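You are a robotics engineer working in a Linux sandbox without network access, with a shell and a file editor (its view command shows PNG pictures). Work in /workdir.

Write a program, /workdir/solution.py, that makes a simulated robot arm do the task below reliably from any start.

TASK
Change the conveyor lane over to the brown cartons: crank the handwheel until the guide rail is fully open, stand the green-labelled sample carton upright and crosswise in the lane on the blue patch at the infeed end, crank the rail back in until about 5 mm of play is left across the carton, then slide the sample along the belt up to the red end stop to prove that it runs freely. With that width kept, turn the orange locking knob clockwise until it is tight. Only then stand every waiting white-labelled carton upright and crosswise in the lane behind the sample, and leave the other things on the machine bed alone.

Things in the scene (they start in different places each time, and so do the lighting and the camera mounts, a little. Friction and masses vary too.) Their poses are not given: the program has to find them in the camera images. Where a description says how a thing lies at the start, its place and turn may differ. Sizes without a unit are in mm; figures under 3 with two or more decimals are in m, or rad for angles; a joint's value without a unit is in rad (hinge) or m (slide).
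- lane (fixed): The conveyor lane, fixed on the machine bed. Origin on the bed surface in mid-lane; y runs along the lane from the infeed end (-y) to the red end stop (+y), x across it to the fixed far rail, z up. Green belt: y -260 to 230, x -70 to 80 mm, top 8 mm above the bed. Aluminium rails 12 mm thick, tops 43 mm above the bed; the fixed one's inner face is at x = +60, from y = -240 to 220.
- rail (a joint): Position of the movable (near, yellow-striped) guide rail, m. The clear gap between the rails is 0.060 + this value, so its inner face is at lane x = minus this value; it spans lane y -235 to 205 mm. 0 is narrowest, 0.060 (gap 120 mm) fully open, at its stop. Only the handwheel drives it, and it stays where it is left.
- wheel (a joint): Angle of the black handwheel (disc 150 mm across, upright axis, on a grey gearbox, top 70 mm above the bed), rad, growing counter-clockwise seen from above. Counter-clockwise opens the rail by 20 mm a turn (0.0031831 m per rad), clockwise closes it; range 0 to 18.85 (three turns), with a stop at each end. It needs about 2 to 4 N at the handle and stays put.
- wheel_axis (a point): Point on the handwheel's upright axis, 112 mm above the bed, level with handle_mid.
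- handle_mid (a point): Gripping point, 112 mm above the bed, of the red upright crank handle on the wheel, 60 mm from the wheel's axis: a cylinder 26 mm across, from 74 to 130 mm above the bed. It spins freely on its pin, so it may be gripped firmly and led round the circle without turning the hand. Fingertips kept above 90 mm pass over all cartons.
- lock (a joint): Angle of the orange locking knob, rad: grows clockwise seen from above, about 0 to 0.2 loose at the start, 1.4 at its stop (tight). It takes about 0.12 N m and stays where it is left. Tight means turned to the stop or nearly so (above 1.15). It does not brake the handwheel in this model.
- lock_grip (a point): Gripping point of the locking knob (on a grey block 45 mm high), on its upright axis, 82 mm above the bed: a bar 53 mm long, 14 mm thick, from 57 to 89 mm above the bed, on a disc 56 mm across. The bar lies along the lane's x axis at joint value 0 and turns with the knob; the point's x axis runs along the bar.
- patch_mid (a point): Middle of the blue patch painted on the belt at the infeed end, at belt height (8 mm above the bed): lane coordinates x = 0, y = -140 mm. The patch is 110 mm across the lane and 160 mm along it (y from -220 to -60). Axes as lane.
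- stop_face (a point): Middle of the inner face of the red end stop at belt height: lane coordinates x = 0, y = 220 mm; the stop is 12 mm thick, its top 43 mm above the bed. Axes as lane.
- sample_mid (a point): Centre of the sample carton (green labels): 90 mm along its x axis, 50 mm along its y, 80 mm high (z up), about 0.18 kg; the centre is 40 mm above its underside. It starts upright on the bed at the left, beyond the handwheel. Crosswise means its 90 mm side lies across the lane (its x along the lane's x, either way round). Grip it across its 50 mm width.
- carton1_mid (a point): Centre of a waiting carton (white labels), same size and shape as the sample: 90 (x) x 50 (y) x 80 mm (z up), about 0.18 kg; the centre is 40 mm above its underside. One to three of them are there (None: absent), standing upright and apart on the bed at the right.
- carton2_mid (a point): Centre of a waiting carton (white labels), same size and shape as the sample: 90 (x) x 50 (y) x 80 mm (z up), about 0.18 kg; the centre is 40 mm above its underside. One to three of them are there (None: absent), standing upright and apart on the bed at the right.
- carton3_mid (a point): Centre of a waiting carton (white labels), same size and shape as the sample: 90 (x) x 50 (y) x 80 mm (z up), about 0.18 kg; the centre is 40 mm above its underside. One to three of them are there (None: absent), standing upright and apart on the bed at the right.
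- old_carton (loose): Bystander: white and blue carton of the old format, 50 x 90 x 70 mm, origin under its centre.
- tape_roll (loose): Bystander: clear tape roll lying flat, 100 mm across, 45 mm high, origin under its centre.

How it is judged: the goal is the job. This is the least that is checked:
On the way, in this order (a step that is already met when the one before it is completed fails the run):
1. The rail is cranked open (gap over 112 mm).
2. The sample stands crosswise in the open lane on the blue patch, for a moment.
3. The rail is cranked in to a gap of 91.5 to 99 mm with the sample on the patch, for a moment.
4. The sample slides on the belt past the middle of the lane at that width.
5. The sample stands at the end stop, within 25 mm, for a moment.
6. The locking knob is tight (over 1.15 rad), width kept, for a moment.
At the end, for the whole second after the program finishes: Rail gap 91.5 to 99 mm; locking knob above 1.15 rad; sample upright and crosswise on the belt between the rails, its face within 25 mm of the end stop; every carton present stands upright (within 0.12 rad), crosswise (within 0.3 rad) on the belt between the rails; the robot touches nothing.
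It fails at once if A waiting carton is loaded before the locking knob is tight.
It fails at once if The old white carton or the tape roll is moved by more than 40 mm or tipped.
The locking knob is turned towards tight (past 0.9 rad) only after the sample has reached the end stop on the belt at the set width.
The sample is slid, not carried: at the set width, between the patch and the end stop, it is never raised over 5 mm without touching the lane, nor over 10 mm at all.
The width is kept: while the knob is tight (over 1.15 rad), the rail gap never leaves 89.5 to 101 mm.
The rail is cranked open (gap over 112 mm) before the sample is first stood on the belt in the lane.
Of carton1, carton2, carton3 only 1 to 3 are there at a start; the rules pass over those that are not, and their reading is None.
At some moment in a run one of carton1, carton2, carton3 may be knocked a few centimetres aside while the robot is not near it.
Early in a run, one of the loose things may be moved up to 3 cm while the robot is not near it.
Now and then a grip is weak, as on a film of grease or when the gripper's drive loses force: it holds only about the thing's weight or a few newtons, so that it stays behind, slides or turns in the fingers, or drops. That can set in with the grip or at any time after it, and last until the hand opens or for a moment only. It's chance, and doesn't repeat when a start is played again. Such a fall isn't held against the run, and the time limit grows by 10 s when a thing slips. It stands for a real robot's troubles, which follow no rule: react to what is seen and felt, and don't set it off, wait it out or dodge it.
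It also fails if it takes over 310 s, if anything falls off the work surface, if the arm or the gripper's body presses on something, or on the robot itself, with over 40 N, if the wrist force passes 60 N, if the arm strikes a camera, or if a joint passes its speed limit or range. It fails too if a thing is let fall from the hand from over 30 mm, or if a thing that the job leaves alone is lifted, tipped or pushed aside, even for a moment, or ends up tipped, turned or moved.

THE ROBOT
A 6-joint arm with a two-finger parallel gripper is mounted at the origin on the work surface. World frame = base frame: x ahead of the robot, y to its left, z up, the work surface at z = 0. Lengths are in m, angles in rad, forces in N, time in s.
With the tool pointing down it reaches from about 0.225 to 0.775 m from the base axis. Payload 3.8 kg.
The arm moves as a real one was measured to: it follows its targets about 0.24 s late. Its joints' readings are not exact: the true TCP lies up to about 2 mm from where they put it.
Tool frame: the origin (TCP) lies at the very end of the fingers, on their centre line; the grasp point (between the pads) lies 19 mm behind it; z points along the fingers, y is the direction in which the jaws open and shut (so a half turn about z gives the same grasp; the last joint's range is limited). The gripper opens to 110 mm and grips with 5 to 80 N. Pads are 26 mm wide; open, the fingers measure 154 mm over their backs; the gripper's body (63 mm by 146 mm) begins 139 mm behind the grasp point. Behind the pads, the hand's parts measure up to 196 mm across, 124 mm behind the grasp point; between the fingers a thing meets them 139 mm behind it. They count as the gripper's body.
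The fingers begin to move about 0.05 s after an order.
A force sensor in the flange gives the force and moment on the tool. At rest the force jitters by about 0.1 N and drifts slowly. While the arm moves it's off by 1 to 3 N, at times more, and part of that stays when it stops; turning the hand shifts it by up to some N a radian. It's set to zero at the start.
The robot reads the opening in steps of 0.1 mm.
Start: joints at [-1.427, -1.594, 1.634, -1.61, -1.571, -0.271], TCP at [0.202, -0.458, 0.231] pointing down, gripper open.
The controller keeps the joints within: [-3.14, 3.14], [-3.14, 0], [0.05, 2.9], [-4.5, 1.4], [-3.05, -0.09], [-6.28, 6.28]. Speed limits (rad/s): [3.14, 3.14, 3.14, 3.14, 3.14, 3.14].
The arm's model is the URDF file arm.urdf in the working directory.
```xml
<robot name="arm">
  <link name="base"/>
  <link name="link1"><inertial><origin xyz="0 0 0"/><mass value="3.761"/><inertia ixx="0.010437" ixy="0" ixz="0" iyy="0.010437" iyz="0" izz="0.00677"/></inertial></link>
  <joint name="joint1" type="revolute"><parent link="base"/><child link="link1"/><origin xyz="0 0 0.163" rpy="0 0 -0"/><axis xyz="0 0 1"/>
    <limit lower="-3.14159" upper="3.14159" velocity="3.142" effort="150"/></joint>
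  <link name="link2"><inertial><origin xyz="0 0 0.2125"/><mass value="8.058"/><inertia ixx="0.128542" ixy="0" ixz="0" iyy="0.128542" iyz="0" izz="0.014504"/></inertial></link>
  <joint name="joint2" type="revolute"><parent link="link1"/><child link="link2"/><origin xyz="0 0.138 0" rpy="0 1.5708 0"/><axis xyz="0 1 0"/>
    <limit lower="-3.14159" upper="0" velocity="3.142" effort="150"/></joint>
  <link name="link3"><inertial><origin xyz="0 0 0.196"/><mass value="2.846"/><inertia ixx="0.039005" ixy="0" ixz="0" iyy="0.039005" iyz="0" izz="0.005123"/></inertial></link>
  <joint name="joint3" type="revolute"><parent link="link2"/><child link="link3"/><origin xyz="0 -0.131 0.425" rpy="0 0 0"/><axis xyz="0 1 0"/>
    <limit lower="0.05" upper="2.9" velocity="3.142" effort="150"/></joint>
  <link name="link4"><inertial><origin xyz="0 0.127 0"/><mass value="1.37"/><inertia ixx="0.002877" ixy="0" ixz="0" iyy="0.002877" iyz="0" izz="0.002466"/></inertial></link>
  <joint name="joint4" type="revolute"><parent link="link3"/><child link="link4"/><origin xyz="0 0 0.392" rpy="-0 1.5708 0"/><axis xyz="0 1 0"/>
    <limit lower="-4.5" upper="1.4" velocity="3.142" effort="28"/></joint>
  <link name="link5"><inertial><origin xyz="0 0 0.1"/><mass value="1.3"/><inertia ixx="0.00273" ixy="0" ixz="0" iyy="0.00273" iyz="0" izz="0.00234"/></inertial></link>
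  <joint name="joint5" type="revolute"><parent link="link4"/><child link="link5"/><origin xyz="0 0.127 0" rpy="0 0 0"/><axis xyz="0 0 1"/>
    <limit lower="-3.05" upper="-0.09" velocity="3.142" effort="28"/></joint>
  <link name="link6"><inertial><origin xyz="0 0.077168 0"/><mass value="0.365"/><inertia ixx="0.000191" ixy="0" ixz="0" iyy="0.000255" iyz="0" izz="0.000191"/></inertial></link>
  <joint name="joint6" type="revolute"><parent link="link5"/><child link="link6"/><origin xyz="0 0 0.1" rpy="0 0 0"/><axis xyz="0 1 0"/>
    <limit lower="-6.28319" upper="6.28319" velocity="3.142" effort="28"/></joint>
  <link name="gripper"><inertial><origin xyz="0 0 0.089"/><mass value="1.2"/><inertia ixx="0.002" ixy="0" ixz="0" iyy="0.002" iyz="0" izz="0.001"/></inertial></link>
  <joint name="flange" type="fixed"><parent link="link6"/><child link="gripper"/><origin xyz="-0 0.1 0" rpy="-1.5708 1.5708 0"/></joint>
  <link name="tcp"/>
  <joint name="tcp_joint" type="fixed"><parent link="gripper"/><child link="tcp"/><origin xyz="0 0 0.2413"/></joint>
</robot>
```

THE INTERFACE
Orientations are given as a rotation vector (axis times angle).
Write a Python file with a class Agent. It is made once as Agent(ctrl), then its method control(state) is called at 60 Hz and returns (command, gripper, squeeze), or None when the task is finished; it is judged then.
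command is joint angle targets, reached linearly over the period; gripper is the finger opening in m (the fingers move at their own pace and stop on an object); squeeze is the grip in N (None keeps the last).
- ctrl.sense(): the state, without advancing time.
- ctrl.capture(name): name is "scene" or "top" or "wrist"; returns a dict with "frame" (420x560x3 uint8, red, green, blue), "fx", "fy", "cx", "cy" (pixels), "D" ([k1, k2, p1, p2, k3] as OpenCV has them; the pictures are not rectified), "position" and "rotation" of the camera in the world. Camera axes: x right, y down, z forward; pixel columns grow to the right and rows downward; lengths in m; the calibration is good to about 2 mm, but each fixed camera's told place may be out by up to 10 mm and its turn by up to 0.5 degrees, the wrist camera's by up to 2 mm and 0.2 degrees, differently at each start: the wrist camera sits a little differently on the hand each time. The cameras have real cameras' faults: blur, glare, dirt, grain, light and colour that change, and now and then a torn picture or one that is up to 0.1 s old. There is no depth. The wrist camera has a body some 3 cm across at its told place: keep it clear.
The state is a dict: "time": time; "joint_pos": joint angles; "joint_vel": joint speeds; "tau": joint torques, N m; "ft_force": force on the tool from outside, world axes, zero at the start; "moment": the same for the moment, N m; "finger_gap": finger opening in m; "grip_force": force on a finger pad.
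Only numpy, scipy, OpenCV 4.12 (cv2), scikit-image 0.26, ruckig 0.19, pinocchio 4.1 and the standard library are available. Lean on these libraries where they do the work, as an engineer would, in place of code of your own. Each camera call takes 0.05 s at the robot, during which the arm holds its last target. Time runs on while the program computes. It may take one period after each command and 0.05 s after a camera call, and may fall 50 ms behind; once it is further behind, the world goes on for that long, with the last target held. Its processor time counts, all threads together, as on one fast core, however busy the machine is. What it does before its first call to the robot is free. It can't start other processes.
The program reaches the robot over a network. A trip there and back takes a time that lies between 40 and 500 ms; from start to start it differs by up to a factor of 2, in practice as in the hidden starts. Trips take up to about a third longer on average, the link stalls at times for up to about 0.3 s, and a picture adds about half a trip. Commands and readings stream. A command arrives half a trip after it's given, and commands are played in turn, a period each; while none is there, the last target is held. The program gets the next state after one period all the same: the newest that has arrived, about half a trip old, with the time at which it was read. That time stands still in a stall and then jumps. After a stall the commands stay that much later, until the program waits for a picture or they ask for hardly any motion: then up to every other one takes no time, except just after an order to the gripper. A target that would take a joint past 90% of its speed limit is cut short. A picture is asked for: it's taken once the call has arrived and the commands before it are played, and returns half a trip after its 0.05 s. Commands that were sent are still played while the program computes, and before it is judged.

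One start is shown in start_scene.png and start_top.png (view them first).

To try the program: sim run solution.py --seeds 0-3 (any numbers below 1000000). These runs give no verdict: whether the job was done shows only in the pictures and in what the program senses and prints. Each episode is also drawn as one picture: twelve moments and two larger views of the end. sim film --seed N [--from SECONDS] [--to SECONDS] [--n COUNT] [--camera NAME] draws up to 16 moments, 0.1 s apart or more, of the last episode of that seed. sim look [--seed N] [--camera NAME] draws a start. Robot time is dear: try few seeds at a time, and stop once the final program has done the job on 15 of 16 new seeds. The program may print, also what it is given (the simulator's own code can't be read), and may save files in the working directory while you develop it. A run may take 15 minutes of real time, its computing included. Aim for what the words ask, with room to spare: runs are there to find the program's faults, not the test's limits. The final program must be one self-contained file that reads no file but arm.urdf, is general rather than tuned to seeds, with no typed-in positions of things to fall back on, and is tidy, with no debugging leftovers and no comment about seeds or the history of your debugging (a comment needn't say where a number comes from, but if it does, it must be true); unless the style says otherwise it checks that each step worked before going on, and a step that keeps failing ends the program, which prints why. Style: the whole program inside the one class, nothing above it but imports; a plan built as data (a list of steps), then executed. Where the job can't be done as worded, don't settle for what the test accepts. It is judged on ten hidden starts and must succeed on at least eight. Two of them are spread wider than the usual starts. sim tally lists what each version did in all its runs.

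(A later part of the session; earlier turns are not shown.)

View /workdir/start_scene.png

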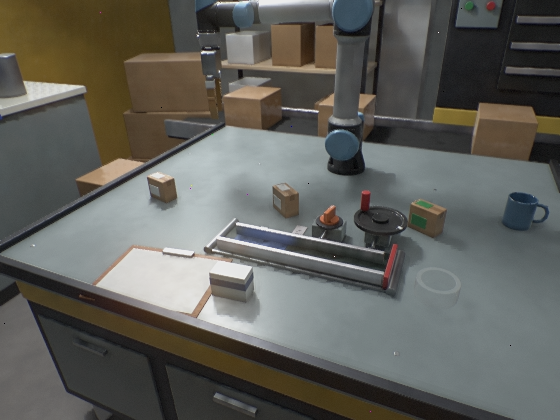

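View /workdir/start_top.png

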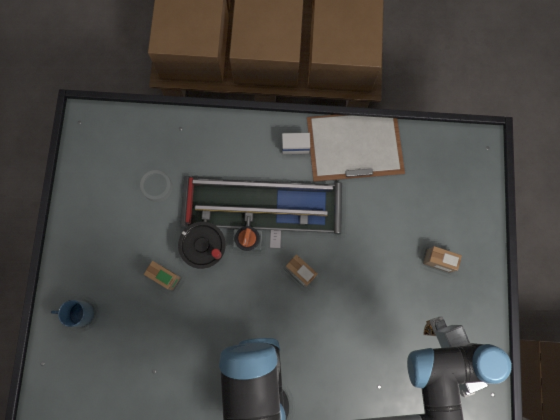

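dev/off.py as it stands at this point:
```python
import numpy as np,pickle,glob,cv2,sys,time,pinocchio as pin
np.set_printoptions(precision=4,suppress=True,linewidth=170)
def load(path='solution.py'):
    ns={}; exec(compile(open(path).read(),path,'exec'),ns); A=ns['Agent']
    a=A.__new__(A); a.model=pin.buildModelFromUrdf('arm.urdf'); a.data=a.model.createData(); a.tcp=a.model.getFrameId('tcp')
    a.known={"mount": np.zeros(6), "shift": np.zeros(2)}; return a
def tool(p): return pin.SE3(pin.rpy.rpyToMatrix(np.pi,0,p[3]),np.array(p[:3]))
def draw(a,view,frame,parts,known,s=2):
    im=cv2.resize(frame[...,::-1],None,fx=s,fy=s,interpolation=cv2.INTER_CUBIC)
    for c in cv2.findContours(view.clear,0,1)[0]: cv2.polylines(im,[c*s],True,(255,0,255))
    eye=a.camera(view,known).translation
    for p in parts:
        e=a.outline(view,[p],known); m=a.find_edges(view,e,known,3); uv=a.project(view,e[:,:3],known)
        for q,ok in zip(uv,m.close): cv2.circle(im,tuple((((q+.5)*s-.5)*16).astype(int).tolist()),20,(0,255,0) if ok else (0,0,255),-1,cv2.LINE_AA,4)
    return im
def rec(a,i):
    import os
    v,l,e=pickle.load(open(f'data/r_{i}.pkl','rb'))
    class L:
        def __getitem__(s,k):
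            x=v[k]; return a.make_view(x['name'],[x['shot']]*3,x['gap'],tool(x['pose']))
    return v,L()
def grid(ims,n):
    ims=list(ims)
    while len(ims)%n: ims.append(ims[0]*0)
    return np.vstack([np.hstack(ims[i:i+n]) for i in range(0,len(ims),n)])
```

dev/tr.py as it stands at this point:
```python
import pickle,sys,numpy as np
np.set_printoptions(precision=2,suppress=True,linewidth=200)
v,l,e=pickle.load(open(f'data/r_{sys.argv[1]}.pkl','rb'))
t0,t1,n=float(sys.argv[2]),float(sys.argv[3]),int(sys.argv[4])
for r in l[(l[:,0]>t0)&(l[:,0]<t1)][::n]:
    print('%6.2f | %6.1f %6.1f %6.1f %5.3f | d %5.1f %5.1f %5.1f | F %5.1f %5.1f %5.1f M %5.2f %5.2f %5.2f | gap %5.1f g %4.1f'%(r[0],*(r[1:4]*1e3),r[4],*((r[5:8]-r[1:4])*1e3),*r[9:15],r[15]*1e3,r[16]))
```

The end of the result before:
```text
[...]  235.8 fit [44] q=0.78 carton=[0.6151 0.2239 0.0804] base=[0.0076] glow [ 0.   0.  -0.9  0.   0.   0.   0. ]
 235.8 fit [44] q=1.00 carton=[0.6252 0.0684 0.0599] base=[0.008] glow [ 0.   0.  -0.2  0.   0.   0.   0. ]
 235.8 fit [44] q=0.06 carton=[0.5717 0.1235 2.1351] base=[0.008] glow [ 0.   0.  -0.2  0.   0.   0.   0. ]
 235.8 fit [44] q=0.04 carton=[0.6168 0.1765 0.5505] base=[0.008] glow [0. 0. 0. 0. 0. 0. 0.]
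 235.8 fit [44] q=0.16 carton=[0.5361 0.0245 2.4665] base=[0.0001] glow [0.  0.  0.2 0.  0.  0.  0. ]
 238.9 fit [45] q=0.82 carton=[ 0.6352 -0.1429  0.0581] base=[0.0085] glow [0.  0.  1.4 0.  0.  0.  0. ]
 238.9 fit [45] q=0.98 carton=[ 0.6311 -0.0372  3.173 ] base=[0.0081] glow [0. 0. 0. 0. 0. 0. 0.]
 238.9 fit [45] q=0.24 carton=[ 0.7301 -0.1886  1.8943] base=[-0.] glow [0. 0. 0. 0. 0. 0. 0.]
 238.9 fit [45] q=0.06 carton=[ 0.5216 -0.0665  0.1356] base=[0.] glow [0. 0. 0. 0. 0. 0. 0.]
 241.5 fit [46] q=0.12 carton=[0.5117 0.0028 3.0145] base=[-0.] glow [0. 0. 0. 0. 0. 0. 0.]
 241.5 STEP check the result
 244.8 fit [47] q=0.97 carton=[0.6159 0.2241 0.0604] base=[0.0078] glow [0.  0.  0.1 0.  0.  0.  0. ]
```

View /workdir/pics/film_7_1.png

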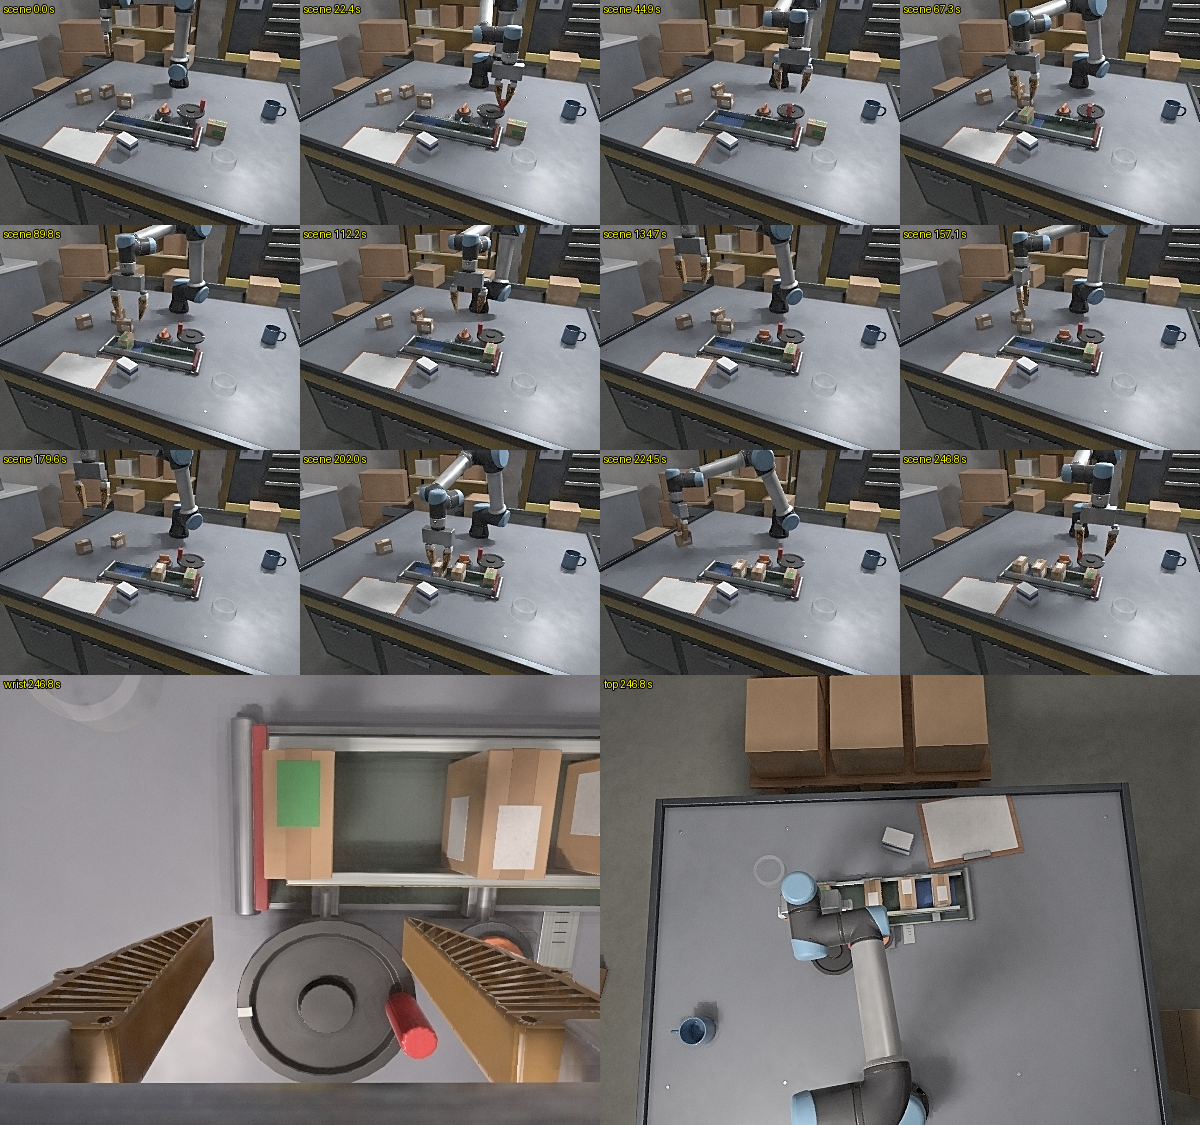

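```bash
cd /workdir; cat > dev/v.py <<'E'
from off import *
v,l,e=pickle.load(open(f'data/r_{sys.argv[1]}.pkl','rb'))
ims=[]
for i in sys.argv[2:]:
    im=np.ascontiguousarray(v[int(i)]['shot']['frame'][...,::-1]); cv2.putText(im,i,(5,20),0,.7,(0,255,255),2); ims.append(im)
cv2.imwrite('m.png',grid(ims,3))
E
python dev/v.py 214673433 10 11 28 29 35 36 42 43 18 19 20 21; python dev/tr.py 214673433 155 175 15;  python dev/tr.py 214673433 95 129 20
```

View /workdir/m.png

```text
155.02 |  434.2 -146.0  155.3 1.737 | d   0.4   0.7  -0.3 | F  -1.0  -1.2   0.5 M  0.01  0.01  0.02 | gap 110.0 g  0.0
155.27 |  434.5 -145.3  155.0 1.734 | d   0.0   0.1  -0.0 | F  -1.2  -1.2   0.3 M -0.01 -0.00  0.01 | gap 110.0 g  0.0
156.10 |  434.5 -145.2  155.0 1.734 | d   2.3  -8.7   0.0 | F  -1.8  -0.9   0.6 M -0.00  0.01  0.03 | gap  90.1 g  0.0
156.35 |  436.5 -152.2  155.1 1.735 | d  11.2 -43.2  -0.1 | F  -1.4   1.3   0.9 M  0.14  0.06  0.03 | gap  68.1 g  0.0
156.60 |  444.7 -182.7  155.2 1.738 | d   7.7 -31.1  -0.2 | F  -1.0  -1.2   0.3 M -0.06 -0.02  0.01 | gap  68.0 g  0.0
156.86 |  451.0 -207.7  155.0 1.740 | d   1.5  -6.2  -0.0 | F  -1.3  -1.1   0.9 M -0.08  0.00  0.02 | gap  68.0 g  0.0
157.11 |  452.3 -213.1  155.0 1.741 | d   0.2  -0.8   0.0 | F  -1.6  -0.5   0.4 M -0.01 -0.02  0.02 | gap  68.0 g  0.0
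157.36 |  452.5 -213.8  154.9 1.741 | d   0.0  -0.1 -15.9 | F  -1.2  -0.8   0.5 M  0.00  0.01  0.03 | gap  68.0 g  0.0
157.61 |  452.8 -214.1  144.8 1.741 | d  -0.2   0.2 -47.3 | F  -1.2  -0.5   2.0 M  0.01  0.01  0.02 | gap  68.0 g  0.0
157.85 |  452.8 -214.2  111.2 1.741 | d  -0.3   0.3 -23.2 | F  -1.6  -0.4  -0.6 M  0.00 -0.00  0.01 | gap  68.0 g  0.0
158.10 |  452.5 -213.9   91.9 1.741 | d  -0.0   0.0  -3.9 | F  -1.8  -0.8   0.2 M -0.01 -0.01  0.02 | gap  68.0 g  0.0
158.35 |  452.5 -213.9   88.5 1.741 | d   0.0   0.0  -0.5 | F  -1.3  -0.7   0.2 M -0.00  0.02  0.02 | gap  68.0 g  0.0
158.60 |  452.5 -213.9   88.1 1.741 | d  -0.0   0.0  -0.1 | F  -1.1  -0.9   0.2 M -0.00  0.01  0.02 | gap  68.0 g  0.0
158.86 |  452.5 -213.9   88.0 1.741 | d   0.0   0.0  -9.7 | F  -1.4  -0.9   0.3 M -0.00 -0.00  0.01 | gap  68.0 g  0.0
159.10 |  452.6 -214.0   84.6 1.741 | d  -0.1   0.1 -21.2 | F  -1.6  -0.3   0.5 M -0.00  0.02  0.03 | gap  68.0 g  0.0
159.35 |  452.6 -214.0   72.7 1.741 | d  -0.1   0.1 -24.4 | F  -1.3  -1.0   0.4 M -0.00  0.00  0.01 | gap  68.0 g  0.0
159.61 |  452.6 -214.0   57.6 1.741 | d  -0.1   0.1 -22.2 | F  -0.8  -0.3   0.1 M  0.01  0.02  0.02 | gap  68.0 g  0.0
159.86 |  452.5 -213.9   43.4 1.741 | d  -0.0   0.0  -8.4 | F  -1.9  -0.7   0.6 M  0.00  0.01  0.03 | gap  68.0 g  0.0
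160.11 |  452.5 -213.9   36.2 1.741 | d   0.0  -0.0  -1.2 | F  -1.3  -0.9   0.0 M -0.00 -0.01  0.05 | gap  68.0 g  0.0
160.35 |  452.5 -213.9   35.2 1.741 | d   0.0  -0.0  -0.2 | F  -1.7  -1.2   0.7 M -0.15  0.21  0.02 | gap  49.3 g 14.9
160.61 |  452.5 -213.9   35.1 1.741 | d  -0.0   0.0  -0.1 | F  -2.0  -0.2   3.1 M  0.23  0.31  0.01 | gap  49.3 g 15.0
160.85 |  452.5 -213.9   35.1 1.741 | d  -0.0   0.0   1.3 | F  -2.4  -0.1   3.0 M  0.24  0.33  0.03 | gap  49.3 g 15.0
161.11 |  452.3 -213.7   36.1 1.741 | d   0.2  -0.2  28.9 | F  -1.4  -0.7  -2.1 M  0.01  0.00  0.02 | gap  49.3 g 15.0
161.35 |  452.5 -213.9   55.1 1.741 | d   0.1  -0.0  37.7 | F  -1.7  -0.3  -2.4 M -0.02  0.01  0.01 | gap  49.3 g 15.0
161.60 |  452.7 -214.1   83.9 1.741 | d  -0.2   0.2  10.1 | F  -2.9  -0.5  -1.2 M -0.01 -0.00  0.02 | gap  49.3 g 15.0
161.85 |  452.5 -213.9   92.3 1.741 | d   0.0  -0.0   1.7 | F  -1.4  -0.8  -1.8 M -0.02  0.01  0.02 | gap  49.3 g 15.0
162.10 |  452.4 -213.8   93.6 1.741 | d   0.1  -0.1   0.4 | F  -1.4  -0.4  -2.2 M -0.01  0.01  0.02 | gap  49.3 g 15.0
162.88 |  452.4 -213.8   93.8 1.741 | d   7.5   4.9   0.2 | F  -1.5  -0.5  -2.1 M -0.02  0.01  0.03 | gap  49.3 g 15.0
163.12 |  457.7 -210.3   93.8 1.741 | d  32.0  21.8   0.2 | F  -2.5  -1.8  -1.1 M -0.08  0.13  0.04 | gap  49.3 g 15.0
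163.38 |  480.7 -194.8   93.9 1.741 | d  39.9  27.5   0.1 | F  -2.1  -0.2  -1.0 M -0.01  0.04  0.04 | gap  49.3 g 15.0
163.62 |  509.9 -175.0   94.0 1.741 | d  41.7  28.9   0.0 | F  -2.3  -0.6  -1.0 M -0.01  0.00  0.03 | gap  49.3 g 15.0
163.87 |  540.6 -154.1   94.0 1.741 | d  41.9  29.1  -0.0 | F  -1.3  -1.0  -1.0 M  0.00 -0.01  0.02 | gap  49.3 g 15.0
164.12 |  572.5 -132.3   94.0 1.741 | d  40.9  28.5  -0.0 | F  -2.1  -1.5  -2.7 M -0.01  0.00  0.01 | gap  49.3 g 15.0
164.37 |  602.4 -111.8   94.0 1.741 | d  29.7  20.8  -0.0 | F  -1.8  -0.8  -1.4 M  0.01 -0.04  0.01 | gap  49.3 g 15.0
164.62 |  625.5  -95.7   93.9 1.741 | d   6.9   4.8   0.1 | F  -0.4  -0.4  -1.9 M  0.06 -0.10  0.04 | gap  49.3 g 15.0
164.88 |  631.3  -91.4   93.8 1.741 | d   1.0   0.6   0.2 | F  -1.3  -0.7  -1.6 M -0.00 -0.02  0.02 | gap  49.3 g 15.0
165.12 |  632.1  -90.9   93.8 1.741 | d  -0.0   7.2   0.2 | F  -1.2  -0.5  -1.7 M -0.03 -0.00  0.01 | gap  49.3 g 15.0
165.37 |  632.0  -85.9   93.8 1.787 | d  -0.8  22.5   0.2 | F  -0.4  -0.6  -2.5 M -0.09 -0.01  0.00 | gap  49.3 g 15.0
165.62 |  631.4  -69.4   93.8 1.937 | d  -1.0  26.5   0.2 | F   0.7  -0.8  -1.5 M -0.02 -0.01 -0.00 | gap  49.3 g 15.0
165.88 |  630.6  -49.3   93.8 2.119 | d  -1.1  27.1   0.2 | F   2.8  -0.1  -1.6 M -0.01 -0.02 -0.02 | gap  49.3 g 15.0
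166.12 |  629.8  -29.5   93.8 2.299 | d  -1.1  27.8   0.2 | F   2.0   2.7  -2.3 M  0.02 -0.01 -0.02 | gap  49.3 g 15.0
166.37 |  629.0   -8.3   93.8 2.493 | d  -1.1  27.2   0.2 | F   2.2   3.1  -2.6 M  0.01 -0.02 -0.07 | gap  49.3 g 15.0
166.62 |  628.1   11.6   93.8 2.674 | d  -1.1  27.9   0.2 | F   2.7   3.6  -1.6 M  0.02 -0.02 -0.09 | gap  49.3 g 15.0
166.88 |  627.3   32.9   93.8 2.868 | d  -1.1  27.1   0.2 | F   3.5   4.2  -2.0 M  0.01 -0.03 -0.10 | gap  49.3 g 15.0
167.12 |  626.5   52.6   93.8 3.048 | d  -0.6  16.4   0.2 | F   2.6   7.0  -2.0 M  0.08 -0.02 -0.13 | gap  49.3 g 15.0
167.38 |  625.9   65.8   93.8 3.167 | d  -0.0   3.2   0.2 | F   3.4   8.0  -2.1 M  0.09 -0.01 -0.12 | gap  49.3 g 15.0
167.62 |  625.7   68.6   93.8 3.193 | d   0.1   0.4  -1.0 | F   3.2   8.1  -1.6 M  0.04 -0.02 -0.15 | gap  49.3 g 15.0
167.87 |  625.8   69.0   92.9 3.197 | d   0.1   0.0  -2.9 | F   3.1   8.3  -1.7 M  0.05 -0.02 -0.15 | gap  49.3 g 15.0
168.12 |  625.7   69.0   90.4 3.197 | d   0.2  -0.0  -0.4 | F   2.9   7.9  -1.9 M  0.03 -0.01 -0.15 | gap  49.3 g 15.0
168.88 |  625.7   69.0   89.9 3.197 | d   0.1  -0.0   0.1 | F   2.9   7.7  -1.5 M  0.02 -0.02 -0.15 | gap  49.3 g 15.0
169.14 |  625.7   69.0   89.7 3.197 | d   0.1  -0.0  -3.8 | F   2.6   8.0  -1.1 M  0.03 -0.00 -0.14 | gap  49.3 g 15.0
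169.39 |  625.7   69.0   86.9 3.197 | d   0.1  -0.0  -6.0 | F   2.8   7.9  -1.5 M  0.04 -0.02 -0.14 | gap  49.3 g 15.0
169.63 |  625.7   69.0   82.4 3.197 | d   0.1  -0.0  -6.5 | F   3.3   8.5  -1.8 M  0.04 -0.04 -0.13 | gap  49.3 g 15.0
169.88 |  625.7   69.0   77.4 3.197 | d   0.1  -0.0  -6.6 | F   2.8   8.1  -1.2 M  0.05 -0.02 -0.14 | gap  49.3 g 15.0
170.13 |  625.7   69.0   72.5 3.197 | d   0.2  -0.0  -2.5 | F   2.7   8.4  -1.5 M  0.03 -0.01 -0.15 | gap  49.3 g 15.0
170.38 |  625.7   69.0   70.2 3.197 | d   0.2  -0.0  -2.7 | F   2.6   8.3  -1.3 M  0.03 -0.01 -0.15 | gap  49.3 g 15.0
170.63 |  625.8   69.0   68.1 3.197 | d   0.1  -0.0 -10.7 | F   2.2   8.4  -1.5 M  0.04 -0.02 -0.13 | gap  49.3 g 15.0
170.89 |  625.7   69.0   60.4 3.197 | d   0.1  -0.0 -12.1 | F   2.6   8.8  -1.2 M  0.04 -0.01 -0.13 | gap  49.3 g 15.0
171.13 |  625.7   69.0   51.2 3.197 | d   0.2  -0.0  -3.2 | F   3.1   8.1  -1.7 M  0.04 -0.02 -0.14 | gap  49.3 g 15.0
171.38 |  625.7   69.0   48.3 3.197 | d   0.2  -0.0  -0.9 | F   2.8   8.4  -1.1 M  0.03 -0.01 -0.14 | gap  49.3 g 15.0
171.64 |  625.7   69.0   47.5 3.197 | d   0.1  -0.0  -2.1 | F   2.7   7.8  -0.8 M  0.04 -0.02 -0.15 | gap  49.3 g 15.0
171.89 |  625.7   69.0   45.8 3.197 | d   0.1  -0.0  -2.5 | F   3.1   8.0  -1.5 M  0.03 -0.01 -0.15 | gap  49.3 g 15.0
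172.14 |  625.7   69.0   43.9 3.197 | d   0.2  -0.0  -2.5 | F   2.9   8.1  -1.0 M  0.03 -0.02 -0.15 | gap  49.3 g 15.0
172.39 |  626.1   69.0   42.9 3.197 | d  -0.4   0.0   0.3 | F  -1.8   8.6  11.4 M  0.12  1.41 -0.15 | gap  49.3 g 15.0
172.63 |  626.0   69.0   43.2 3.197 | d  -0.3   0.0   0.0 | F   3.7   8.5   1.3 M  0.02 -0.30 -0.13 | gap  49.3 g 15.0
172.88 |  625.8   69.0   43.2 3.197 | d   0.1   0.0  -0.0 | F   2.6   8.2   0.4 M  0.02  0.00 -0.13 | gap  55.6 g  0.0
173.13 |  625.9   69.0   43.2 3.197 | d   0.0  -0.0   3.0 | F   2.5   8.2   0.3 M  0.05 -0.00 -0.14 | gap  63.2 g  0.0
173.38 |  625.8   69.0   45.4 3.197 | d   0.1  -0.0  42.4 | F   2.8   8.4  -0.6 M  0.04 -0.02 -0.14 | gap  63.2 g  0.0
173.64 |  626.1   69.0   73.5 3.197 | d  -0.2   0.0  69.3 | F   3.9   8.8  -1.0 M  0.04 -0.02 -0.13 | gap  63.2 g  0.0
173.88 |  626.9   68.9  125.5 3.197 | d  -1.0   0.1  29.5 | F   2.3   9.4   0.5 M  0.03 -0.02 -0.14 | gap  63.2 g  0.0
174.14 |  626.3   69.0  149.7 3.197 | d  -0.4   0.0   5.3 | F   2.6   8.5   0.6 M  0.03 -0.01 -0.14 | gap  63.2 g  0.0
174.39 |  626.0   69.0  154.3 3.197 | d  -0.1  -0.1   0.8 | F   2.7   8.3   0.1 M  0.05 -0.02 -0.16 | gap  63.2 g  0.0
174.64 |  625.7   68.8  155.1 3.197 | d  -8.3 -12.2  16.2 | F   2.9   8.3  -0.5 M  0.07 -0.05 -0.14 | gap 104.8 g  0.0
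174.81 |  622.7   64.5  160.8 3.197 | d -33.1 -48.9  64.3 | F   3.2   9.5  -1.1 M  0.14 -0.09 -0.15 | gap 109.9 g  0.0
 95.02 |  638.7 -161.1   55.7 4.768 | d  -0.1   0.0 -20.3 | F  -6.6  12.7   0.7 M  0.06  0.03 -0.13 | gap  30.0 g  0.0
 95.35 |  638.7 -161.1   35.1 4.768 | d  -0.1   0.0 -17.7 | F  -6.0  13.0   1.1 M  0.04  0.03 -0.14 | gap  30.0 g  0.0
 95.68 |  638.6 -161.0   19.5 4.768 | d   0.1  -0.0  -2.5 | F  -6.2  12.9  -0.3 M  0.05  0.02 -0.15 | gap  30.0 g  0.0
 96.03 |  638.6 -161.1   17.2 4.768 | d   0.0   0.0  -0.2 | F  -6.1  13.2   0.1 M  0.06  0.02 -0.16 | gap  30.0 g  0.0
 96.36 |  638.6 -160.5   17.0 4.768 | d  -0.7  12.2  -0.0 | F  -6.9  12.6   0.6 M -0.00  0.03 -0.14 | gap  30.0 g  0.0
 96.68 |  638.0 -148.1   17.0 4.768 | d  -1.0  18.2  -0.0 | F  -6.3  11.4   0.2 M -0.08 -0.00 -0.16 | gap  30.0 g  0.2
 97.02 |  637.0 -129.9   17.0 4.768 | d  -1.1  18.2  -0.0 | F  -7.0  12.2   0.1 M -0.10 -0.01 -0.15 | gap  30.0 g  0.3
 97.35 |  636.0 -111.6   17.0 4.768 | d  -1.1  18.2  -0.0 | F  -5.9  13.0   0.0 M -0.12 -0.07 -0.17 | gap  30.0 g  0.3
 97.68 |  635.0  -93.3   17.0 4.768 | d  -1.1  18.2  -0.0 | F  -7.0  12.1   1.0 M -0.13 -0.07 -0.16 | gap  30.0 g  0.3
 98.03 |  634.0  -75.5   17.0 4.768 | d  -1.1  18.7  -0.0 | F  -6.4  12.5   0.2 M -0.14 -0.08 -0.15 | gap  30.0 g  0.3
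 98.36 |  633.0  -57.2   17.0 4.768 | d  -1.1  18.7  -0.0 | F  -5.6  12.2   0.5 M -0.12 -0.07 -0.17 | gap  30.0 g  0.3
 98.68 |  631.9  -38.4   17.0 4.768 | d  -1.1  18.2  -0.0 | F  -5.7  12.4   0.5 M -0.14 -0.08 -0.17 | gap  30.0 g  0.3
 99.02 |  630.9  -20.6   17.0 4.768 | d  -1.1  18.7  -0.0 | F  -5.9  12.5   0.1 M -0.14 -0.07 -0.16 | gap  30.0 g  0.3
 99.36 |  629.9   -2.3   17.0 4.768 | d  -1.1  18.7  -0.0 | F  -6.5  12.0   0.3 M -0.14 -0.08 -0.16 | gap  30.0 g  0.3
 99.69 |  628.9   16.0   17.0 4.768 | d  -1.1  18.7  -0.0 | F  -6.2  12.2  -0.8 M -0.12 -0.08 -0.17 | gap  30.0 g  0.3
100.02 |  627.9   34.3   17.0 4.768 | d  -1.1  18.7  -0.0 | F  -5.3  12.6  -0.3 M -0.14 -0.10 -0.16 | gap  30.0 g  0.3
100.35 |  626.9   52.7   17.0 4.768 | d  -1.1  18.7  -0.0 | F  -6.1  12.5  -0.1 M -0.12 -0.10 -0.18 | gap  30.0 g  0.3
100.68 |  625.9   71.0   17.0 4.768 | d  -1.1  18.7  -0.0 | F  -6.2  12.9   0.6 M -0.13 -0.10 -0.16 | gap  30.0 g  0.3
101.03 |  624.8   89.3   17.0 4.768 | d  -1.1  18.7  -0.0 | F  -5.9  11.8   0.5 M -0.14 -0.11 -0.15 | gap  30.0 g  0.3
101.35 |  623.8  107.6   17.0 4.768 | d  -1.2  18.7  -0.0 | F  -6.2  11.6   0.5 M -0.13 -0.10 -0.18 | gap  30.0 g  0.3
101.68 |  622.8  126.3   17.0 4.768 | d  -1.1  18.3  -0.0 | F  -6.6  12.3   0.1 M -0.15 -0.10 -0.17 | gap  30.0 g  0.3
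102.02 |  621.7  144.6   17.0 4.768 | d  -1.1  18.3  -0.0 | F  -5.7  12.3   0.4 M -0.13 -0.08 -0.18 | gap  30.0 g  0.3
102.36 |  620.8  162.5   17.0 4.768 | d  -1.1  18.4  -0.0 | F  -5.3  11.9   0.2 M -0.14 -0.09 -0.17 | gap  30.0 g  0.3
102.68 |  619.8  178.9   17.0 4.768 | d  -0.3   4.0  -0.0 | F  -6.2  12.5   0.2 M -0.08 -0.08 -0.16 | gap  30.0 g  0.3
103.02 |  619.6  182.5   17.0 4.768 | d  -0.1   0.4  -0.0 | F  -6.2  12.5   0.4 M -0.12 -0.07 -0.15 | gap  30.0 g  0.3
103.35 |  619.6  182.8   17.0 4.768 | d  -0.1   0.8  -0.0 | F  -5.8  12.0   0.5 M -0.14 -0.05 -0.17 | gap  30.0 g  0.3
103.69 |  619.5  183.5   17.0 4.768 | d  -0.1   0.9  -0.0 | F  -6.1  12.1   0.7 M -0.13 -0.05 -0.16 | gap  30.0 g  0.3
104.03 |  619.5  184.3   17.0 4.768 | d  -0.1   0.9  -0.0 | F  -6.0  12.2   0.4 M -0.15 -0.03 -0.16 | gap  30.0 g  0.3
104.35 |  619.4  185.1   17.0 4.768 | d  -0.1   0.9  -0.0 | F  -6.2  12.2   0.9 M -0.13 -0.04 -0.16 | gap  30.0 g  0.3
104.69 |  619.4  186.0   17.0 4.768 | d  -0.1   0.9  -0.0 | F  -6.2  12.5   0.4 M -0.13 -0.04 -0.15 | gap  30.0 g  0.3
105.03 |  619.3  186.6   17.0 4.768 | d  -0.1   1.1  -0.0 | F  -6.9   9.6   1.0 M -0.82  0.15 -0.22 | gap  30.0 g  1.4
105.35 |  619.4  186.6   17.1 4.767 | d  -0.0   0.1  -0.0 | F  -7.3   7.7   1.4 M -1.44  0.29 -0.27 | gap  30.0 g  2.4
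105.68 |  619.3  186.5   17.0 4.767 | d  -0.0   0.1  -0.0 | F  -6.4  11.4   0.1 M -0.40  0.08 -0.18 | gap  30.0 g  0.7
106.02 |  619.4  185.4   17.0 4.768 | d   0.4  -6.7   0.0 | F  -6.1  12.9  -0.2 M  0.10  0.03 -0.16 | gap  30.0 g  0.0
106.35 |  619.7  179.5   17.1 4.767 | d   0.0  -0.8   0.0 | F  -6.5  13.5  -0.1 M  0.05  0.02 -0.15 | gap  30.0 g  0.0
106.68 |  619.7  178.7   18.2 4.768 | d   0.1  -0.0  35.9 | F  -6.7  13.1  -0.5 M  0.08  0.04 -0.16 | gap  30.0 g  0.0
107.03 |  620.2  178.7   58.6 4.768 | d  -0.4  -0.0  80.1 | F  -6.4  12.0   0.3 M  0.06  0.01 -0.16 | gap  30.0 g  0.0
107.35 |  620.9  178.8  132.2 4.768 | d  -1.1  -0.1  22.8 | F  -6.3  13.6   0.6 M  0.05  0.03 -0.16 | gap  30.0 g  0.0
107.68 |  619.9  178.7  153.3 4.768 | d  -0.2  -0.0   1.7 | F  -6.5  12.7   0.2 M  0.06  0.02 -0.15 | gap  30.0 g  0.0
108.02 |  619.8  178.7  154.9 4.767 | d  -3.6   1.8   0.1 | F  -6.0  12.4   0.7 M  0.06  0.02 -0.15 | gap  65.6 g  0.0
108.35 |  614.7  181.2  154.9 4.655 | d -20.4  10.4   0.1 | F  -5.1  13.8   0.3 M  0.03 -0.03 -0.14 | gap 109.9 g  0.0
108.69 |  594.3  191.7  155.0 4.202 | d -26.3  13.3  -0.0 | F  -1.3  12.8   1.0 M  0.06 -0.01 -0.18 | gap 110.0 g  0.0
109.02 |  568.2  205.1  155.1 3.623 | d -18.0   9.0  -0.1 | F   2.4  11.0   0.6 M  0.06  0.01 -0.17 | gap 110.0 g  0.0
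109.36 |  552.0  213.2  155.1 3.267 | d  -3.2   1.5  -0.1 | F   2.7   8.7  -0.5 M  0.07  0.03 -0.16 | gap 110.0 g  0.0
109.68 |  549.1  214.6  155.0 3.200 | d  -0.2   0.1  -0.0 | F   3.2   7.1   0.4 M  0.04 -0.03 -0.13 | gap 110.0 g  0.0
110.53 |  548.8  214.7  155.0 3.195 | d  -0.0   0.0   0.0 | F   2.7   7.5  -0.1 M  0.03 -0.02 -0.13 | gap 110.0 g  0.0
110.88 |  548.3  213.9  155.0 3.195 | d -18.0 -26.5   0.0 | F   3.1   8.4   0.1 M  0.11 -0.08 -0.15 | gap 110.0 g  0.0
111.20 |  526.4  180.6  155.3 3.196 | d -57.0 -82.7  -0.3 | F   4.6   9.5   0.5 M  0.18 -0.11 -0.13 | gap 110.0 g  0.0
111.53 |  471.0   96.5  156.2 3.196 | d -38.3 -52.6  -1.2 | F   3.2   7.1   0.7 M -0.08  0.03 -0.14 | gap 110.0 g  0.0
111.88 |  436.7   48.7  155.4 3.197 | d  -5.3  -6.7  -0.4 | F   2.7   7.6   0.4 M -0.05  0.06 -0.15 | gap 110.0 g  0.0
112.21 |  431.8   42.5  155.0 3.197 | d  -0.4  -0.4  -0.0 | F   3.3   8.2   0.1 M  0.04 -0.02 -0.12 | gap 110.0 g  0.0
113.12 |  431.4   42.0  155.0 3.197 | d   7.1   1.1  -0.0 | F   3.1   8.4  -0.1 M  0.06 -0.00 -0.14 | gap  93.0 g  0.0
113.44 |  445.2   44.0  155.3 3.185 | d  46.3   7.0  -0.3 | F   1.6   7.7  -0.4 M  0.02  0.11 -0.13 | gap  40.1 g  0.0
113.78 |  488.2   50.3  155.3 3.148 | d  11.8   2.0  -0.3 | F   3.6   8.0  -0.6 M  0.05 -0.15 -0.12 | gap  40.0 g  0.0
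114.12 |  499.1   52.1  155.0 3.138 | d   0.9   0.2  -0.0 | F   2.9   7.4   0.5 M  0.02 -0.03 -0.14 | gap  40.0 g  0.0
114.45 |  499.9   52.2  155.0 3.137 | d   0.1   0.0  -2.1 | F   2.9   7.6   0.7 M  0.04  0.00 -0.12 | gap  40.0 g  0.0
114.78 |  500.0   52.2  150.9 3.137 | d  -0.1   0.0 -17.6 | F   2.6   7.8   0.8 M  0.04  0.01 -0.13 | gap  40.0 g  0.0
115.11 |  500.0   52.2  133.5 3.137 | d  -0.1   0.0 -20.1 | F   2.8   8.0   1.1 M  0.05 -0.01 -0.15 | gap  40.0 g  0.0
115.45 |  500.0   52.2  113.1 3.137 | d  -0.1   0.0 -19.8 | F   3.1   8.7   1.2 M  0.03 -0.00 -0.14 | gap  40.0 g  0.0
115.78 |  500.0   52.2   93.1 3.137 | d  -0.1   0.0 -19.8 | F   3.0   8.6   0.6 M  0.03 -0.02 -0.14 | gap  40.0 g  0.0
116.11 |  500.0   52.2   73.3 3.137 | d  -0.1   0.0  -9.3 | F   3.0   7.9   0.2 M  0.04 -0.02 -0.14 | gap  40.0 g  0.0
116.44 |  499.9   52.2   64.8 3.137 | d   0.0  -0.0  -0.8 | F   2.7   7.3   0.3 M  0.03 -0.00 -0.13 | gap  40.0 g  0.0
116.78 |  499.9   52.5   64.1 3.137 | d  -0.0  -0.3  -0.1 | F   2.0  10.1   2.3 M  0.79  0.19 -0.26 | gap  12.4 g 25.0
117.11 |  500.0   52.5   64.1 3.137 | d  -0.0  -0.3  -0.1 | F   1.7  10.2   2.9 M  0.79  0.27 -0.25 | gap  12.4 g 25.0
117.45 |  500.0   52.5   64.1 3.137 | d  -0.0  -0.3  -0.1 | F   2.0  10.0   2.3 M  0.81  0.30 -0.25 | gap  12.4 g 25.0
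117.78 |  500.0   52.5   64.1 3.137 | d  -0.0  -0.3  -0.1 | F   2.3  10.4   2.7 M  0.80  0.28 -0.26 | gap  12.4 g 25.0
118.11 |  500.0   52.5   64.1 3.137 | d  -0.0  -0.3  -0.1 | F   2.2  10.1   2.5 M  0.81  0.27 -0.26 | gap  12.4 g 25.0
118.45 |  500.0   52.5   64.1 3.137 | d  -0.0  -0.3  -0.1 | F   2.1  10.2   2.5 M  0.81  0.28 -0.26 | gap  12.4 g 25.0
118.78 |  500.0   52.5   64.1 3.137 | d  -0.0  -0.3  -0.1 | F   2.1  10.3   2.6 M  0.81  0.29 -0.24 | gap  12.4 g 25.0
119.11 |  500.0   52.5   64.1 3.137 | d  -0.0  -0.3  -0.1 | F   2.0  10.0   2.6 M  0.81  0.28 -0.27 | gap  12.4 g 25.0
119.44 |  500.0   52.5   64.1 3.122 | d  -0.0  -0.3  -0.1 | F   2.6   9.6   2.2 M  0.73  0.20 -0.08 | gap  12.3 g 25.0
119.78 |  500.0   52.6   64.1 2.971 | d  -0.0  -0.3  -0.1 | F   2.6   8.1   2.3 M  0.83  0.18  0.01 | gap  12.3 g 25.0
120.11 |  500.0   52.6   64.1 2.775 | d  -0.0  -0.4  -0.1 | F   3.6   7.7   2.2 M  0.96  0.11  0.04 | gap  12.3 g 25.0
120.44 |  500.0   52.7   64.1 2.580 | d  -0.1  -0.4  -0.1 | F   2.7   6.6   2.3 M  1.08  0.01  0.05 | gap  12.3 g 25.0
120.78 |  500.0   52.7   64.1 2.380 | d  -0.1  -0.5  -0.1 | F   3.4   5.4   2.3 M  1.19 -0.14  0.06 | gap  12.3 g 25.0
121.11 |  500.1   52.7   64.1 2.180 | d  -0.1  -0.5  -0.1 | F   2.5   5.0   2.1 M  1.28 -0.30  0.09 | gap  12.3 g 25.0
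121.45 |  500.1   52.8   64.1 1.983 | d  -0.2  -0.5  -0.1 | F   2.0   4.2   1.0 M  1.33 -0.48  0.12 | gap  12.3 g 25.0
121.78 |  500.2   52.8   64.1 1.888 | d  -0.2  -0.5  -0.1 | F   1.7   4.1   1.4 M  1.34 -0.57  0.12 | gap  12.3 g 25.0
122.12 |  500.2   52.8   64.1 1.878 | d  -0.2  -0.5  -0.1 | F   1.2   3.6   1.1 M  1.34 -0.56  0.13 | gap  12.3 g 25.0
122.44 |  500.2   52.8   64.1 1.878 | d  -0.2  -0.5  -0.1 | F   1.4   3.3   0.6 M  1.32 -0.58  0.14 | gap  12.3 g 25.0
122.78 |  500.2   52.8   64.1 1.878 | d  -0.2  -0.5  -0.1 | F   1.5   3.4   0.9 M  1.35 -0.58  0.13 | gap  12.3 g 25.0
123.11 |  500.2   52.8   64.1 1.878 | d  -0.2  -0.5  -0.1 | F   1.5   3.3   0.9 M  1.34 -0.56  0.13 | gap  12.3 g 25.0
123.45 |  500.2   52.8   64.1 1.878 | d  -0.2  -0.5  -0.1 | F   1.6   3.6   0.9 M  1.33 -0.56  0.12 | gap  12.3 g 25.0
123.78 |  500.2   52.8   64.1 1.878 | d  -0.2  -0.5  -0.1 | F   1.3   3.6   0.8 M  1.35 -0.56  0.13 | gap  12.3 g 25.0
124.11 |  500.2   52.8   64.1 1.875 | d  -0.2  -0.5  -0.1 | F   1.2   3.0   1.1 M  1.34 -0.58  0.11 | gap  12.3 g 25.0
124.45 |  500.2   52.8   64.1 1.844 | d  -0.2  -0.5  -0.1 | F   1.2   3.2   0.9 M  1.35 -0.60  0.13 | gap  12.3 g 25.0
124.78 |  500.2   52.8   64.1 1.802 | d  -0.2  -0.5  -0.1 | F   0.8   3.7   0.6 M  1.36 -0.65  0.14 | gap  12.3 g 25.0
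125.11 |  500.2   52.8   64.1 1.762 | d  -0.3  -0.6  -0.1 | F   1.4   3.7   0.7 M  1.36 -0.72  0.35 | gap  12.4 g 25.3
125.44 |  500.2   52.9   64.1 1.746 | d  -0.0  -0.1  -0.0 | F  -0.3   1.3   0.3 M  0.65 -0.42  0.44 | gap  12.7 g 25.5
125.78 |  500.3   52.9   64.1 1.757 | d   0.0  -0.0   0.0 | F  -1.2   0.2   0.6 M  0.39 -0.09  0.26 | gap  13.1 g 12.0
126.12 |  500.2   52.9   64.1 1.756 | d   0.0   0.0   3.0 | F  -1.2  -1.2   0.4 M -0.01 -0.01  0.02 | gap  39.9 g  0.0
126.44 |  500.1   52.9   72.1 1.755 | d   0.2  -0.0  53.0 | F  -1.0  -1.1  -0.3 M -0.02  0.01  0.02 | gap  40.0 g  0.0
126.78 |  501.1   52.8  123.2 1.755 | d  -0.8   0.1  31.8 | F  -0.7  -1.3   0.9 M  0.00 -0.02  0.01 | gap  40.0 g  0.0
127.12 |  500.5   52.9  152.2 1.755 | d  -0.2   0.0   2.8 | F  -1.8  -0.8   0.0 M -0.01  0.02  0.03 | gap  40.0 g  0.0
127.45 |  500.3   52.9  154.8 1.755 | d  -2.2  -0.3   0.2 | F  -1.1  -0.5   0.3 M -0.01  0.01  0.00 | gap  60.0 g  0.0
127.78 |  496.4   52.3  154.9 1.836 | d -18.9  -3.0   0.1 | F   0.3  -0.3   0.0 M -0.02 -0.05 -0.00 | gap 109.9 g  0.0
128.11 |  476.5   49.2  155.1 2.253 | d -26.7  -4.1  -0.1 | F   2.0   0.2   0.8 M  0.01 -0.02 -0.03 | gap 110.0 g  0.0
128.44 |  450.7   45.1  155.2 2.796 | d -18.2  -2.8  -0.2 | F   3.0   6.3  -0.5 M  0.03 -0.00 -0.09 | gap 110.0 g  0.0
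128.78 |  434.4   42.6  155.1 3.137 | d  -2.8  -0.4  -0.1 | F   3.0   7.2  -0.1 M  0.03  0.03 -0.15 | gap 110.0 g  0.0
```

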